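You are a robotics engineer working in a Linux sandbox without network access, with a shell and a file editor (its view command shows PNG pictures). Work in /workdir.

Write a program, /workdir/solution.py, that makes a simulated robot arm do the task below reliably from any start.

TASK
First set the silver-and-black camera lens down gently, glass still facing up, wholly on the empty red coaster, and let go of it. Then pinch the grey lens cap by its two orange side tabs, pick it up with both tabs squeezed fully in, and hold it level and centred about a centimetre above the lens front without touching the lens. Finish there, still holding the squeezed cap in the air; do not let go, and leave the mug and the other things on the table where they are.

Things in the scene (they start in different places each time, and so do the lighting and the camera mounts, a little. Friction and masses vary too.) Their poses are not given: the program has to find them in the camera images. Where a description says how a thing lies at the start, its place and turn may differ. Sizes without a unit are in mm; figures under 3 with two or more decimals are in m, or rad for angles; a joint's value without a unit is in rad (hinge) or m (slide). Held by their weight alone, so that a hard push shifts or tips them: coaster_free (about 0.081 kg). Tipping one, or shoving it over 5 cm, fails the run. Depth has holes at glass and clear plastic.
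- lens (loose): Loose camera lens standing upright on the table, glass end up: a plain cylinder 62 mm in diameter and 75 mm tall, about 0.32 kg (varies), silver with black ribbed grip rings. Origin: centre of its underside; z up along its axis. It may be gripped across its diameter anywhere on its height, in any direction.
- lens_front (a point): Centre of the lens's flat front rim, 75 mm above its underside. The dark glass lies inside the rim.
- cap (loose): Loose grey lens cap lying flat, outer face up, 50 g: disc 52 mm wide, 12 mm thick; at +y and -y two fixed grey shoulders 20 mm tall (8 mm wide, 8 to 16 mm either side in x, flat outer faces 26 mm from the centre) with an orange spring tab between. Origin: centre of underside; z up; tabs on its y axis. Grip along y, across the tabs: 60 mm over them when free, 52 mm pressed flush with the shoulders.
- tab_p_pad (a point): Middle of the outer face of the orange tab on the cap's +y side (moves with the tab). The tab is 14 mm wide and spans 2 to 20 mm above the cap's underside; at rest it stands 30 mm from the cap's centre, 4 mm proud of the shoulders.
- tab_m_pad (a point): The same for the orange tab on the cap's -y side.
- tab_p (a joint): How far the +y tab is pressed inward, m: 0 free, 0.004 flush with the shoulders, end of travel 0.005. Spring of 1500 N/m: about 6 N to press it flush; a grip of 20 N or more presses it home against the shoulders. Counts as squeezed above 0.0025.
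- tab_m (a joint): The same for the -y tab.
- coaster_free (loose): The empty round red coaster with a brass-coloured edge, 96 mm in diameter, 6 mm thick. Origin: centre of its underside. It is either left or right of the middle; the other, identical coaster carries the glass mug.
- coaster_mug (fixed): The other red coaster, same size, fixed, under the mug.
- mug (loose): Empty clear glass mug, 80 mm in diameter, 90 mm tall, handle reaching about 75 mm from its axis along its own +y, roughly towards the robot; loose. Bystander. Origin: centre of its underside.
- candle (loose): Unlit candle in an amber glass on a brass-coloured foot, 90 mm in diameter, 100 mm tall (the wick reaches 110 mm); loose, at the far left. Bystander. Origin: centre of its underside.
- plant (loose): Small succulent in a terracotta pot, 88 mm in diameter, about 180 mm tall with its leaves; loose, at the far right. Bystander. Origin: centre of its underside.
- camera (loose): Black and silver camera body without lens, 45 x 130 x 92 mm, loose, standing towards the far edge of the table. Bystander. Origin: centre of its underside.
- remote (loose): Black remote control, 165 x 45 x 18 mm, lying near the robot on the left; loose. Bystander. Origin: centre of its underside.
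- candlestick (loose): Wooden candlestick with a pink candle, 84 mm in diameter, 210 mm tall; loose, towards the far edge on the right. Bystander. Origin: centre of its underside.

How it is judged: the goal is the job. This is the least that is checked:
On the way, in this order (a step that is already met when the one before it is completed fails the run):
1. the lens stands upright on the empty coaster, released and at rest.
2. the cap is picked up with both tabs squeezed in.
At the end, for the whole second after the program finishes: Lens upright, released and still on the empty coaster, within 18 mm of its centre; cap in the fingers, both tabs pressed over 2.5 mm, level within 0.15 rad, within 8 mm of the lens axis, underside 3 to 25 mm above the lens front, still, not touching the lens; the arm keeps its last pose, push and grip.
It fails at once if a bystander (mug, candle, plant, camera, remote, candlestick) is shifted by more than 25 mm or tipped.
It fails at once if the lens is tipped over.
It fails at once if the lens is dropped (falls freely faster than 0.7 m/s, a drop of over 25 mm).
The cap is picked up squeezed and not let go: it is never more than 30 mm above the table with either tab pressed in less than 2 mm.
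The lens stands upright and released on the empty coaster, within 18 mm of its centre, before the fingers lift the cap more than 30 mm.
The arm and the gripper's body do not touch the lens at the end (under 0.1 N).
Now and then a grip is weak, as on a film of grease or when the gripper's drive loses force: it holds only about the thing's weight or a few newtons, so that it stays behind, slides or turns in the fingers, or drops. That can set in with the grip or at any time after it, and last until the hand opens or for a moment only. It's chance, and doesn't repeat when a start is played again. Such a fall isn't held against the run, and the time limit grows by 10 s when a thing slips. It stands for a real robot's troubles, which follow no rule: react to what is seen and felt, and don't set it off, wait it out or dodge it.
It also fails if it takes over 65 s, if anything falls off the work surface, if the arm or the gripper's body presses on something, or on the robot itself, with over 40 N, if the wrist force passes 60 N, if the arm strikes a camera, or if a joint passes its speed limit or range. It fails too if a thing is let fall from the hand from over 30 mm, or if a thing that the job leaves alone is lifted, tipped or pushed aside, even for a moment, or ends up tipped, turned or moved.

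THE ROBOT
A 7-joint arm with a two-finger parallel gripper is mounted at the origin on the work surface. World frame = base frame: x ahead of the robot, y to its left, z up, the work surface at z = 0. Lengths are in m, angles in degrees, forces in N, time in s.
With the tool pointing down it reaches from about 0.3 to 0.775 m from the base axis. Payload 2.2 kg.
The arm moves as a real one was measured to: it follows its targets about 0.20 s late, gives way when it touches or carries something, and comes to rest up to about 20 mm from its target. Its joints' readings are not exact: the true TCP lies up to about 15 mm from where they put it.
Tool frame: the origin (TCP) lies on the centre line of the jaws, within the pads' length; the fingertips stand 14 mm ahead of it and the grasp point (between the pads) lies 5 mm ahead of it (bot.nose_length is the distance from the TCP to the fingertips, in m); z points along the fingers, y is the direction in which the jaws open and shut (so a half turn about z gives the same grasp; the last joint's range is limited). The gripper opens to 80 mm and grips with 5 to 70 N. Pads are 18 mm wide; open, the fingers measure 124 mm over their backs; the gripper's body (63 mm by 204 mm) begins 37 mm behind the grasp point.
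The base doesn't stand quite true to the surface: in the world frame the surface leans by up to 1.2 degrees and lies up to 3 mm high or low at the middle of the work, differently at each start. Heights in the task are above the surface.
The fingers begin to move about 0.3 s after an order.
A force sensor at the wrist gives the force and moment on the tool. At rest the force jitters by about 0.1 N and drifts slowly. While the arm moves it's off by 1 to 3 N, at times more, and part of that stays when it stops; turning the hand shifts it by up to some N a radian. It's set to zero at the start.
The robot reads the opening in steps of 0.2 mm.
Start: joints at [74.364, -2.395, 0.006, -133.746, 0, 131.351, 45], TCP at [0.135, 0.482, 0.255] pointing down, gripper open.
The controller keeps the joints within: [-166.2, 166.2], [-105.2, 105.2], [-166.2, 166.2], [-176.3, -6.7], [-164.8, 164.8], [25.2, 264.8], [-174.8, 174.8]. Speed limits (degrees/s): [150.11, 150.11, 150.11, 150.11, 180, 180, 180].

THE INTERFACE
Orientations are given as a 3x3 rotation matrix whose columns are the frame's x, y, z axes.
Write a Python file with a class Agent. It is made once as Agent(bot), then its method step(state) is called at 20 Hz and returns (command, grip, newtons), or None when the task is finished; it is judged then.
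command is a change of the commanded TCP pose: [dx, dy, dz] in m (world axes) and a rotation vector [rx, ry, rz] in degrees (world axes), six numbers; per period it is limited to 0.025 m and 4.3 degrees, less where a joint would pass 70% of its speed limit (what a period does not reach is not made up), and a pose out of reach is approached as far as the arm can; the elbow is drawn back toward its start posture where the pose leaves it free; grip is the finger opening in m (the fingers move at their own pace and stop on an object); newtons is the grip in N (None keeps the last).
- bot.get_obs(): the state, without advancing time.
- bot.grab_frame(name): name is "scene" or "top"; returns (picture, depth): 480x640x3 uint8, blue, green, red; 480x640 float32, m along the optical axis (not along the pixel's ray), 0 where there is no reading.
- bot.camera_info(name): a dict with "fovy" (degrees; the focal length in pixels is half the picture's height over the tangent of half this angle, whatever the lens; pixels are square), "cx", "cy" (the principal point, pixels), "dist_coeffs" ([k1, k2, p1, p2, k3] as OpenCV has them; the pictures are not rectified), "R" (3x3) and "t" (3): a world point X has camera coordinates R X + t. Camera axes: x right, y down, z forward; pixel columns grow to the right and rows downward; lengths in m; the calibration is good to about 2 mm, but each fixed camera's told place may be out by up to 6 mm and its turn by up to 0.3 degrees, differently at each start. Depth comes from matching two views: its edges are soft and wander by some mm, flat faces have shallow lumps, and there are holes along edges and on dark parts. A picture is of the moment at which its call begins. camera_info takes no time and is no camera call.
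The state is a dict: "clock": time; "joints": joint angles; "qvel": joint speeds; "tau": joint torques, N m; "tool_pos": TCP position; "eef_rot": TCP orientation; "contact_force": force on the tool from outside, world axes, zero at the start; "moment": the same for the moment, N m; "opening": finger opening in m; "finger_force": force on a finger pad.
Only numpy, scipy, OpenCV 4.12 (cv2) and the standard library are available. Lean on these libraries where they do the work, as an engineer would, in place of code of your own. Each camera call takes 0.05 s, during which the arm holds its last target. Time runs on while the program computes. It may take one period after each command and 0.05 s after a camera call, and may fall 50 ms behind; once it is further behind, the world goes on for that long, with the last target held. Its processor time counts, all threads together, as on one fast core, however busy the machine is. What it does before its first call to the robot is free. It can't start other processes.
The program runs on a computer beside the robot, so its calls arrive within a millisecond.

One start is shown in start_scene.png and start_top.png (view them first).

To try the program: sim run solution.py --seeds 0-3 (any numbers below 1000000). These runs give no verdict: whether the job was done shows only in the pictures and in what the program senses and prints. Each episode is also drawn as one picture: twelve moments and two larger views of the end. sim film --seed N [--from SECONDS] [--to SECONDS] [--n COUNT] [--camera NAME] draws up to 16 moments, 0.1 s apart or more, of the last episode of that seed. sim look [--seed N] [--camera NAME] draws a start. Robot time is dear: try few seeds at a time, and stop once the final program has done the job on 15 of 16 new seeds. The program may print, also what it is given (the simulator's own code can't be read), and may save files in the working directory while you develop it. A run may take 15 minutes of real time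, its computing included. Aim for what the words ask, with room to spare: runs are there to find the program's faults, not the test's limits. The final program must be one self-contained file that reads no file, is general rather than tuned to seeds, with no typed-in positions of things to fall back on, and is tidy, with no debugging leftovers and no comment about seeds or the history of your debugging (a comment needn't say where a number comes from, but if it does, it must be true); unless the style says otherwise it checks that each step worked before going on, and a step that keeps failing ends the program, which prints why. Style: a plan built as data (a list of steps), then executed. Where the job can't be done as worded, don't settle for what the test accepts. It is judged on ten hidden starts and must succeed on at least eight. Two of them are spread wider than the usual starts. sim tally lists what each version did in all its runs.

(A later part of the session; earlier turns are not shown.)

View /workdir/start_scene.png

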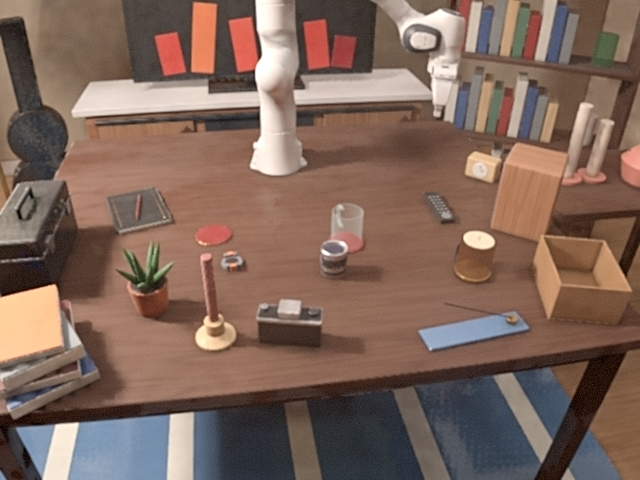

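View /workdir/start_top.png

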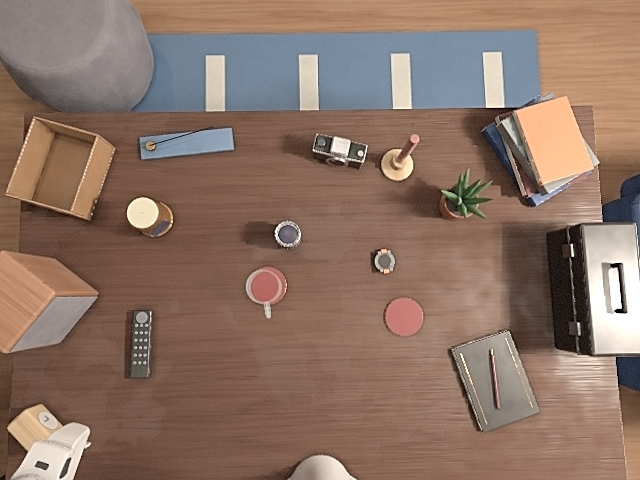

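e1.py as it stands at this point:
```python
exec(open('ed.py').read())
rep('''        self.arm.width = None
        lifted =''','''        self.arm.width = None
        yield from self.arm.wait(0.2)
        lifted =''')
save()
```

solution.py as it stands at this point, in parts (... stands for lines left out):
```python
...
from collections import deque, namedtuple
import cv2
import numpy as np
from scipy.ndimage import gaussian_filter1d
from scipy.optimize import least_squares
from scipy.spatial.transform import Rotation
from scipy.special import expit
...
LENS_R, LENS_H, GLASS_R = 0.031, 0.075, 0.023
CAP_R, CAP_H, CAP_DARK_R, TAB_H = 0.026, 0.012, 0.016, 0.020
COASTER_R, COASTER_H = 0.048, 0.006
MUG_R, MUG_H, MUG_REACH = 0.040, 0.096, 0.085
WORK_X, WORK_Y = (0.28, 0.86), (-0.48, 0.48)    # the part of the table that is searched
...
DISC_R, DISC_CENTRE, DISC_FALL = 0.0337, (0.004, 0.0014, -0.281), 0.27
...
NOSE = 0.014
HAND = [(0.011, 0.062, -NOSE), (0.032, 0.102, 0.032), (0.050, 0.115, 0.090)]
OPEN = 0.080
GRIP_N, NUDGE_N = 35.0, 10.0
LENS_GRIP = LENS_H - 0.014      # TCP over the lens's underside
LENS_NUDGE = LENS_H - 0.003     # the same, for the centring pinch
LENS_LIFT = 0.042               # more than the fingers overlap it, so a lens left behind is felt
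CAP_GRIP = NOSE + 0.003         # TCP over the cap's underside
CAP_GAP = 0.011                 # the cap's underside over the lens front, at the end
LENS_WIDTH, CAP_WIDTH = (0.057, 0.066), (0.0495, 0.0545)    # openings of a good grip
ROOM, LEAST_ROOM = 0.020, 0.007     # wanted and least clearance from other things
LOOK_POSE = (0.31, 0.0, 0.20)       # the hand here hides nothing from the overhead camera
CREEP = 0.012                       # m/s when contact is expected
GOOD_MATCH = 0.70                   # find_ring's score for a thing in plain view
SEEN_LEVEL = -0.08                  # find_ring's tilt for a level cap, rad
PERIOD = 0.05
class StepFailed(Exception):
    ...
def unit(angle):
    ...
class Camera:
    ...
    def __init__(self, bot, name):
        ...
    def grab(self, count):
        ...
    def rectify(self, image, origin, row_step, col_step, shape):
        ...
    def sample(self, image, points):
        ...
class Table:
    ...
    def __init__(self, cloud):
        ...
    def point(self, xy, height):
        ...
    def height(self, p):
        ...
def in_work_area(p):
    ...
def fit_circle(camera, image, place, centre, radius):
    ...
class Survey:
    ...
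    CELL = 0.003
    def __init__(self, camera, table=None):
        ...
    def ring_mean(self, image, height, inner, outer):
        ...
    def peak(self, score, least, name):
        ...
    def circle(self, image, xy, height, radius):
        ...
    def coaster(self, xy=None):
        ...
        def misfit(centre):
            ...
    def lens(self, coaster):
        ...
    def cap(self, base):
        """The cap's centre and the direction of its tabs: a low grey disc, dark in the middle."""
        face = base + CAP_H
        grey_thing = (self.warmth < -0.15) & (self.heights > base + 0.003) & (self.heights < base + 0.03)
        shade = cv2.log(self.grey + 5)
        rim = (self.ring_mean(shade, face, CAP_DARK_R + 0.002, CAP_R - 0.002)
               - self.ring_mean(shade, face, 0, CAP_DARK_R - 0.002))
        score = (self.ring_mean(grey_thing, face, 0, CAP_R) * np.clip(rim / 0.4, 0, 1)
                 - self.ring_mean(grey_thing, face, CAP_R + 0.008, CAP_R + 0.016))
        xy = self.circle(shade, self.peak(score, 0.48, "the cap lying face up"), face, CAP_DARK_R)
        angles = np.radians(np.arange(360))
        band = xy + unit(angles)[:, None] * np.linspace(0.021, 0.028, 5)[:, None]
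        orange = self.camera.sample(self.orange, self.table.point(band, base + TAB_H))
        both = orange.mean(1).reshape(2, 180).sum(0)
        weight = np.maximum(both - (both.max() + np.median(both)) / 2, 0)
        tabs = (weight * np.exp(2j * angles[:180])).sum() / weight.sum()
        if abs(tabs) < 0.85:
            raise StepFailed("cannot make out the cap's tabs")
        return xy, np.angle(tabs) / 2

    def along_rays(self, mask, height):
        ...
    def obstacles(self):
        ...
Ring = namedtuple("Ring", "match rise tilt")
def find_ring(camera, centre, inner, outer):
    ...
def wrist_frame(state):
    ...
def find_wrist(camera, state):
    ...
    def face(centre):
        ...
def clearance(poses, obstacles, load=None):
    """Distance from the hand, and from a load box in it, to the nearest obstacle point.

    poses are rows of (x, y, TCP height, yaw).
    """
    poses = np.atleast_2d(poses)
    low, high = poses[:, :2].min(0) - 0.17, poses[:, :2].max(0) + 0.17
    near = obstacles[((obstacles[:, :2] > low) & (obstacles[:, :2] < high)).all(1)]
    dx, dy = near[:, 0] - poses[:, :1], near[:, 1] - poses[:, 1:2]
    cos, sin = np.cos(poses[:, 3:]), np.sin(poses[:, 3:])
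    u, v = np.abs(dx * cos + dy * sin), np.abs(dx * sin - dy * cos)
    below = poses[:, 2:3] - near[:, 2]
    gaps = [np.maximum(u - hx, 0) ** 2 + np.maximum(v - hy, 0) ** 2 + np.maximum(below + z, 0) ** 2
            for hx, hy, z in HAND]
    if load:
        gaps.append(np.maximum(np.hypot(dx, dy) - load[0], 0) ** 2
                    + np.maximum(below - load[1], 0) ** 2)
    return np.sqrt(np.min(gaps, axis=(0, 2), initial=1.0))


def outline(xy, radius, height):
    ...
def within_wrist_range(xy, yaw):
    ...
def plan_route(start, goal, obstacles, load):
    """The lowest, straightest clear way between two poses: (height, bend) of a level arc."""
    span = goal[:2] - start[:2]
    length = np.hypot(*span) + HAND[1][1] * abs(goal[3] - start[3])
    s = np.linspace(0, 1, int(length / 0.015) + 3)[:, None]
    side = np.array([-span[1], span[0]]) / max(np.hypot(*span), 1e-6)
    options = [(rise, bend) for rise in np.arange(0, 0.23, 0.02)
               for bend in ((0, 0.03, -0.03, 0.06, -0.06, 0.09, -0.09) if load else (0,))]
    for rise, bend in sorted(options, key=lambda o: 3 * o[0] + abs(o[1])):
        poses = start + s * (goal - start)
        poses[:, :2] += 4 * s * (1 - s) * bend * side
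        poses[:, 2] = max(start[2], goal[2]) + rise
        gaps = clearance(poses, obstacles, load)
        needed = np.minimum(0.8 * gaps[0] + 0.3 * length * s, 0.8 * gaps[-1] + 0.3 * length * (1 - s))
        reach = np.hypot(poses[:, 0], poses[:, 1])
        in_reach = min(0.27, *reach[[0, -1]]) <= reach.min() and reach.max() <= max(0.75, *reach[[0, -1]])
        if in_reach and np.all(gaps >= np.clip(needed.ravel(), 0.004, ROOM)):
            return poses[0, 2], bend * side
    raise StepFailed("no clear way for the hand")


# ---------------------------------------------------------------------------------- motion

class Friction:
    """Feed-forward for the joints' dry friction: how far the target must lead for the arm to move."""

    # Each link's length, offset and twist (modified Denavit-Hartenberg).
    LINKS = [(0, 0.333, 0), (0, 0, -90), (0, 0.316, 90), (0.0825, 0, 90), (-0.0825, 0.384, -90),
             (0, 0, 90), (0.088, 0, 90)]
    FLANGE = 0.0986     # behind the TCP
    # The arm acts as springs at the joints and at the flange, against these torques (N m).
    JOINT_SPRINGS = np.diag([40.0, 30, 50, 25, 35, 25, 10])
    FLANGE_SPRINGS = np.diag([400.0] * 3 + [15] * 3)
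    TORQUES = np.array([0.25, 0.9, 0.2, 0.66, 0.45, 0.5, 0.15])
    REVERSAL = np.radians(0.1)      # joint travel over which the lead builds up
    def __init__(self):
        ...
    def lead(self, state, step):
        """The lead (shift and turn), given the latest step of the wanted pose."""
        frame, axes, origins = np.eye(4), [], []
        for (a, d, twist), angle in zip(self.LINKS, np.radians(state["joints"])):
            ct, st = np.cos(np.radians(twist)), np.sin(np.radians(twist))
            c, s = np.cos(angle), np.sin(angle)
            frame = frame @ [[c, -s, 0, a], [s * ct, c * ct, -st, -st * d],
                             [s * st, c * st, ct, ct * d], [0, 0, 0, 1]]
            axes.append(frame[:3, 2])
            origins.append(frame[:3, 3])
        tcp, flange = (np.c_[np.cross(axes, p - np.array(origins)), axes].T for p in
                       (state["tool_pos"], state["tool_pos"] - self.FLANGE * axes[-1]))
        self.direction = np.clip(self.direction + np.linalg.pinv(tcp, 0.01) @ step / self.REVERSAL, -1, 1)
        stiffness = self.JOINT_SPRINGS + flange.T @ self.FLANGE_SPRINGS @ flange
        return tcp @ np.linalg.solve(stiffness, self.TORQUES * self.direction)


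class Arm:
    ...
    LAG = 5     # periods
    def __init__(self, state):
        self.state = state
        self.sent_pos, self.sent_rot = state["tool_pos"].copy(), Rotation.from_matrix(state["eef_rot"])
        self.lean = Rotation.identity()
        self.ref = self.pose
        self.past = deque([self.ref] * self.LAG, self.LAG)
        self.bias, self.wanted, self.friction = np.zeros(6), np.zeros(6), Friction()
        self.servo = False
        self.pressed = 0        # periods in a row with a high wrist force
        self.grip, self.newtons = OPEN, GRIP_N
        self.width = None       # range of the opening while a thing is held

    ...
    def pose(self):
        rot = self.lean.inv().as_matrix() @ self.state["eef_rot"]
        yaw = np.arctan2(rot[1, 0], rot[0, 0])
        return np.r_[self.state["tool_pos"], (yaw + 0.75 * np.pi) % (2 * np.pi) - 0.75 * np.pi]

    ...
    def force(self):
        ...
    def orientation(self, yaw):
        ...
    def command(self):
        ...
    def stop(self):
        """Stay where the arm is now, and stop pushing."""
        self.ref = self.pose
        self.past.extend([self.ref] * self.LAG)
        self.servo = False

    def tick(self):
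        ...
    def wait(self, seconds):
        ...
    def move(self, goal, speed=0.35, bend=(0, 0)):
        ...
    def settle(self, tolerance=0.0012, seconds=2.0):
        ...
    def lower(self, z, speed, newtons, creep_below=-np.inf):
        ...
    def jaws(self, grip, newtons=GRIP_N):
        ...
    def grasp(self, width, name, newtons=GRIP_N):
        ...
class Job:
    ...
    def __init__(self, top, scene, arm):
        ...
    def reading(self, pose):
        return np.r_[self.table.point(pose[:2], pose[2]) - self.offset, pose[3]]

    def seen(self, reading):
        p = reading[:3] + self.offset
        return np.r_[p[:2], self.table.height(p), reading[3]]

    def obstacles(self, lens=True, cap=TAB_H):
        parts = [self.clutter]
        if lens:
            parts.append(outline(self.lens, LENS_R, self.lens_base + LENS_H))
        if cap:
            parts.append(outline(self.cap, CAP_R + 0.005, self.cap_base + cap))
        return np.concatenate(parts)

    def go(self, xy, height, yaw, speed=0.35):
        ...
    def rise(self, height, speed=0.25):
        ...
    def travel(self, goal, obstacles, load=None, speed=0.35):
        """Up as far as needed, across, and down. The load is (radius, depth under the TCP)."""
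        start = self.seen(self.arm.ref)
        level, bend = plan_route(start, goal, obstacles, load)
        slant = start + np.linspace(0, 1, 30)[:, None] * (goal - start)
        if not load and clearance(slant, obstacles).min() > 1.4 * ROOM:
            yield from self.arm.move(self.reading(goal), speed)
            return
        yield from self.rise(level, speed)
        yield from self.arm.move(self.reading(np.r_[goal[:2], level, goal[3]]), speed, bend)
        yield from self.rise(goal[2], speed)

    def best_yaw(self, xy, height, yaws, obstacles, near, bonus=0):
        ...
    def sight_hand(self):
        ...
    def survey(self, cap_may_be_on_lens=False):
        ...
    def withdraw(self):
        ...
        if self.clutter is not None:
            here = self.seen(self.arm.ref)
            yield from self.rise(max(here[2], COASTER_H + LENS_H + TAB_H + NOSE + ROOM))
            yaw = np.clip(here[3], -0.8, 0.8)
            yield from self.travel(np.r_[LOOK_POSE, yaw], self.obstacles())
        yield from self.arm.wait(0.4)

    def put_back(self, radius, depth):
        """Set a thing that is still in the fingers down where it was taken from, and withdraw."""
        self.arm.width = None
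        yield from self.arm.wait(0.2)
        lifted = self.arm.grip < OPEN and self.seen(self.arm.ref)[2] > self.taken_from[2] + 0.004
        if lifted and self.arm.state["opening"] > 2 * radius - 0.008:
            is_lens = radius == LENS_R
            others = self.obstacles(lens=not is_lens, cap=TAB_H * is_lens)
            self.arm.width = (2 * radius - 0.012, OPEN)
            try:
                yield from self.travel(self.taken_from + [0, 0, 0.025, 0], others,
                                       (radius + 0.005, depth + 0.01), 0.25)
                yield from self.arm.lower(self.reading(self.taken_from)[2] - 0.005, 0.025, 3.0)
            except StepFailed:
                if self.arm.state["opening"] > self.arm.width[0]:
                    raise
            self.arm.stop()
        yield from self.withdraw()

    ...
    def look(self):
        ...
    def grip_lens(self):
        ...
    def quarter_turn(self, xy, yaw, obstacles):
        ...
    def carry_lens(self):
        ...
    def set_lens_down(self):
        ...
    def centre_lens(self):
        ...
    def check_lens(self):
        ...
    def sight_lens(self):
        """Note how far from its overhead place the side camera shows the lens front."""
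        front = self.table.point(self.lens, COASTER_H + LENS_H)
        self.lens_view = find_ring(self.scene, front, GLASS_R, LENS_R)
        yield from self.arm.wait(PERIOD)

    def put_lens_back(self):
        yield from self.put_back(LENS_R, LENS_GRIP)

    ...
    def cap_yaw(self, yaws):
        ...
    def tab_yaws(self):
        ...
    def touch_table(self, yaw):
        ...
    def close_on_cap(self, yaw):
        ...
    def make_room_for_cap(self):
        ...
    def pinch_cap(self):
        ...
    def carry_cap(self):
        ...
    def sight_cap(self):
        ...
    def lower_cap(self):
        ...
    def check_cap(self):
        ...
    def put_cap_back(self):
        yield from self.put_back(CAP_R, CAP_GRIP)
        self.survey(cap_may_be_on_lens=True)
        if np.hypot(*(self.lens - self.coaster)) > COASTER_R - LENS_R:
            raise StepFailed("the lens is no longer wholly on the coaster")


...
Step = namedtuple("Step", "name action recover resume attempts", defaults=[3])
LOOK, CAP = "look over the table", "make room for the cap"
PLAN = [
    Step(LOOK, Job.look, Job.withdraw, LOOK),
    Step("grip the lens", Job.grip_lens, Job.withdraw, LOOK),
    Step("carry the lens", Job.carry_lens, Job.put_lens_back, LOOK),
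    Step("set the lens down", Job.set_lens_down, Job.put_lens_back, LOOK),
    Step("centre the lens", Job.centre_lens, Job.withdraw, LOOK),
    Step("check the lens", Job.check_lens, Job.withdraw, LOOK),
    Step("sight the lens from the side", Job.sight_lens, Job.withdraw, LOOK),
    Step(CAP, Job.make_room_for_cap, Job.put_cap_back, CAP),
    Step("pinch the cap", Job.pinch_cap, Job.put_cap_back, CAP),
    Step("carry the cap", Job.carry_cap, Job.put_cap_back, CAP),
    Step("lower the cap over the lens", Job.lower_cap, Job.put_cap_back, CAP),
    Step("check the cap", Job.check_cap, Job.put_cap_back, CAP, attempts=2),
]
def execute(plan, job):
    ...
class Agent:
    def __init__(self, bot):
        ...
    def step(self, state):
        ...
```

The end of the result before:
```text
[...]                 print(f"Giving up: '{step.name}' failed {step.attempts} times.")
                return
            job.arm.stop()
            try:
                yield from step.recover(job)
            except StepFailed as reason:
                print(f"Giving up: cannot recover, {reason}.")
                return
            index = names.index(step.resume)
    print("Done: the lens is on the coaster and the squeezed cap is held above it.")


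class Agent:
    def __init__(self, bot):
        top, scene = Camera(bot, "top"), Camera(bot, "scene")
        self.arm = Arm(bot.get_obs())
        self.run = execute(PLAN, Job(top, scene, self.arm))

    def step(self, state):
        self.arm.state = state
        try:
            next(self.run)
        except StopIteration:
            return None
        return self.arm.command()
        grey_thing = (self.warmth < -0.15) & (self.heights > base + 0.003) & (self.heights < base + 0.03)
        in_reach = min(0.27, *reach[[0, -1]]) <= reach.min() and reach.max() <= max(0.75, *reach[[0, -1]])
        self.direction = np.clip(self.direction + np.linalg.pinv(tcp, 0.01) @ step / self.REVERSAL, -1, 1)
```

```bash
cd /workdir; cat > e1.py <<'E'
exec(open('ed.py').read())
rep('''        self.ref = self.pose
        self.past = deque''','''        self.ref = np.zeros(4)
        self.ref = self.pose
        self.past = deque''') if 0 else None
rep('''        yaw = np.arctan2(rot[1, 0], rot[0, 0])
        return np.r_[self.state["tool_pos"], (yaw + 0.75 * np.pi) % (2 * np.pi) - 0.75 * np.pi]
''','''        yaw = np.unwrap([self.ref[3], np.arctan2(rot[1, 0], rot[0, 0])])[1]
        return np.r_[self.state["tool_pos"], yaw]
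''')
rep('''        self.ref = self.pose
        self.past = deque''','''        self.ref = np.r_[self.sent_pos, self.sent_rot.as_euler("xyz")[2]]
        self.past = deque''')
rep("def put_back(self, radius, depth):","def put_back(self, radius, depth, others):")
rep('''            is_lens = radius == LENS_R
            others = self.obstacles(lens=not is_lens, cap=TAB_H * is_lens)
''','')
rep("put_back(LENS_R, LENS_GRIP)","put_back(LENS_R, LENS_GRIP, self.obstacles(lens=False))")
rep("put_back(CAP_R, CAP_GRIP)","put_back(CAP_R, CAP_GRIP, self.obstacles(cap=None))")
s=s.replace("self.rise(","self.to_height(").replace("def rise(","def to_height(")
rep('''        grey_thing = (self.warmth < -0.15) & (self.heights > base + 0.003) & (self.heights < base + 0.03)
''','''        low = (self.heights > base + 0.003) & (self.heights < base + 0.03)
        grey_thing = low & (self.warmth < -0.15)
''')
rep('''        in_reach = min(0.27, *reach[[0, -1]]) <= reach.min() and reach.max() <= max(0.75, *reach[[0, -1]])
''','''        ends = reach[[0, -1]]
        in_reach = min(0.27, *ends) <= reach.min() and reach.max() <= max(0.75, *ends)
''')
rep('''        self.direction = np.clip(self.direction + np.linalg.pinv(tcp, 0.01) @ step / self.REVERSAL, -1, 1)
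''','''        joint_step = np.linalg.pinv(tcp, 0.01) @ step
        self.direction = np.clip(self.direction + joint_step / self.REVERSAL, -1, 1)
''')
rep('''and from a load box in it, to the nearest obstacle point.

    poses are rows of (x, y, TCP height, yaw).''','''and from a load in it, to the nearest obstacle point.

    poses are rows of (x, y, TCP height, yaw); load is (radius, depth under the TCP).''')
rep('''Up as far as needed, across, and down. The load is (radius, depth under the TCP).''','''Up as far as needed, across, and down; an empty hand goes straight if that is clear.''')
rep("# The arm acts as springs at the joints and at the flange, against these torques (N m).","# The arm is modelled as springs at the joints and the flange, against these torques (N m).")
rep('''        """Note how far from its overhead place the side camera shows the lens front."""''','''        """Note where the side camera shows the lens front, to judge the held cap against."""''')
rep("    def obstacles(self, lens=True, cap=TAB_H):\n",'    def obstacles(self, lens=True, cap=TAB_H):\n        """The bystanders, with or without the lens, and with the cap taken as this tall."""\n')
save()
E
python3 e1.py; python3 -m pyflakes solution.py 2>/dev/null; sim run solution.py --seeds 100-107 | tee o1.txt
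cat > mont.py <<'E'
import sys,cv2,numpy as np,re
T=[]
for f in re.findall(r'picture: (\S+)',open(sys.argv[1]).read()):
    im=cv2.imread(f);v=cv2.resize(im[800:1010,710:1100],None,fx=2.3,fy=2.3,interpolation=cv2.INTER_CUBIC);cv2.putText(v,f[-7:-4],(5,25),0,.8,(0,255,255),2);T.append(v)
if len(T)%2:T.append(T[0]*0)
cv2.imwrite('a.png',np.vstack([np.hstack(T[i:i+2]) for i in range(0,len(T),2)]))
E
python3 mont.py o1.txt
```

View /workdir/a.png

```text
seed 100: ran (31.95 s, 0.05 s of it while the program computed)
  peaks (forces smoothed over 0.04 s; joint_speed as a share of its limit): {'wrist_N': 7.8, 'joint_speed': 0.46}
  printed:
    Done: the lens is on the coaster and the squeezed cap is held above it.
seed 101: ran (49.35 s, 0.05 s of it while the program computed)
  peaks (forces smoothed over 0.04 s; joint_speed as a share of its limit): {'wrist_N': 5.81, 'joint_speed': 0.52}
  printed:
    30.1 s, check the cap: the cap has turned in the fingers
    48.0 s, check the cap: the cap has turned in the fingers
    Giving up: 'check the cap' failed 2 times.
seed 102: ran (34.21 s, 0.06 s of it while the program computed)
  peaks (forces smoothed over 0.04 s; joint_speed as a share of its limit): {'wrist_N': 5.23, 'joint_speed': 0.49}
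  printed:
    Done: the lens is on the coaster and the squeezed cap is held above it.
seed 103: ran (33.96 s, 0.06 s of it while the program computed)
  peaks (forces smoothed over 0.04 s; joint_speed as a share of its limit): {'wrist_N': 7.35, 'joint_speed': 0.46}
  printed:
    The side camera has no clear view of the cap; only its grip was checked.
    Done: the lens is on the coaster and the squeezed cap is held above it.
seed 104: ran (32.41 s, 0.06 s of it while the program computed)
  peaks (forces smoothed over 0.04 s; joint_speed as a share of its limit): {'wrist_N': 6.65, 'joint_speed': 0.61}
  printed:
    Done: the lens is on the coaster and the squeezed cap is held above it.
seed 105: ran (48.27 s, 0.07 s of it while the program computed)
  peaks (forces smoothed over 0.04 s; joint_speed as a share of its limit): {'wrist_N': 8.3, 'joint_speed': 0.47}
  printed:
    28.0 s, check the cap: the cap has turned in the fingers
    46.9 s, check the cap: the cap has turned in the fingers
    Giving up: 'check the cap' failed 2 times.
seed 106: ran (31.79 s, 0.09 s of it while the program computed)
  peaks (forces smoothed over 0.04 s; joint_speed as a share of its limit): {'wrist_N': 5.98, 'joint_speed': 0.49}
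  printed:
    Done: the lens is on the coaster and the squeezed cap is held above it.
seed 107: ran (48.87 s, 0.07 s of it while the program computed)
  peaks (forces smoothed over 0.04 s; joint_speed as a share of its limit): {'wrist_N': 8.38, 'joint_speed': 0.45}
  printed:
    28.6 s, check the cap: the cap has turned in the fingers
    47.5 s, check the cap: the cap has turned in the fingers
    Giving up: 'check the cap' failed 2 times.
seed 100 drawn, picture: /workdir/pics/film_38_100.png
seed 101 drawn, picture: /workdir/pics/film_38_101.png
seed 102 drawn, picture: /workdir/pics/film_38_102.png
seed 103 drawn, picture: /workdir/pics/film_38_103.png
seed 104 drawn, picture: /workdir/pics/film_38_104.png
seed 105 drawn, picture: /workdir/pics/film_38_105.png
seed 106 drawn, picture: /workdir/pics/film_38_106.png
seed 107 drawn, picture: /workdir/pics/film_38_107.png
8 run
```

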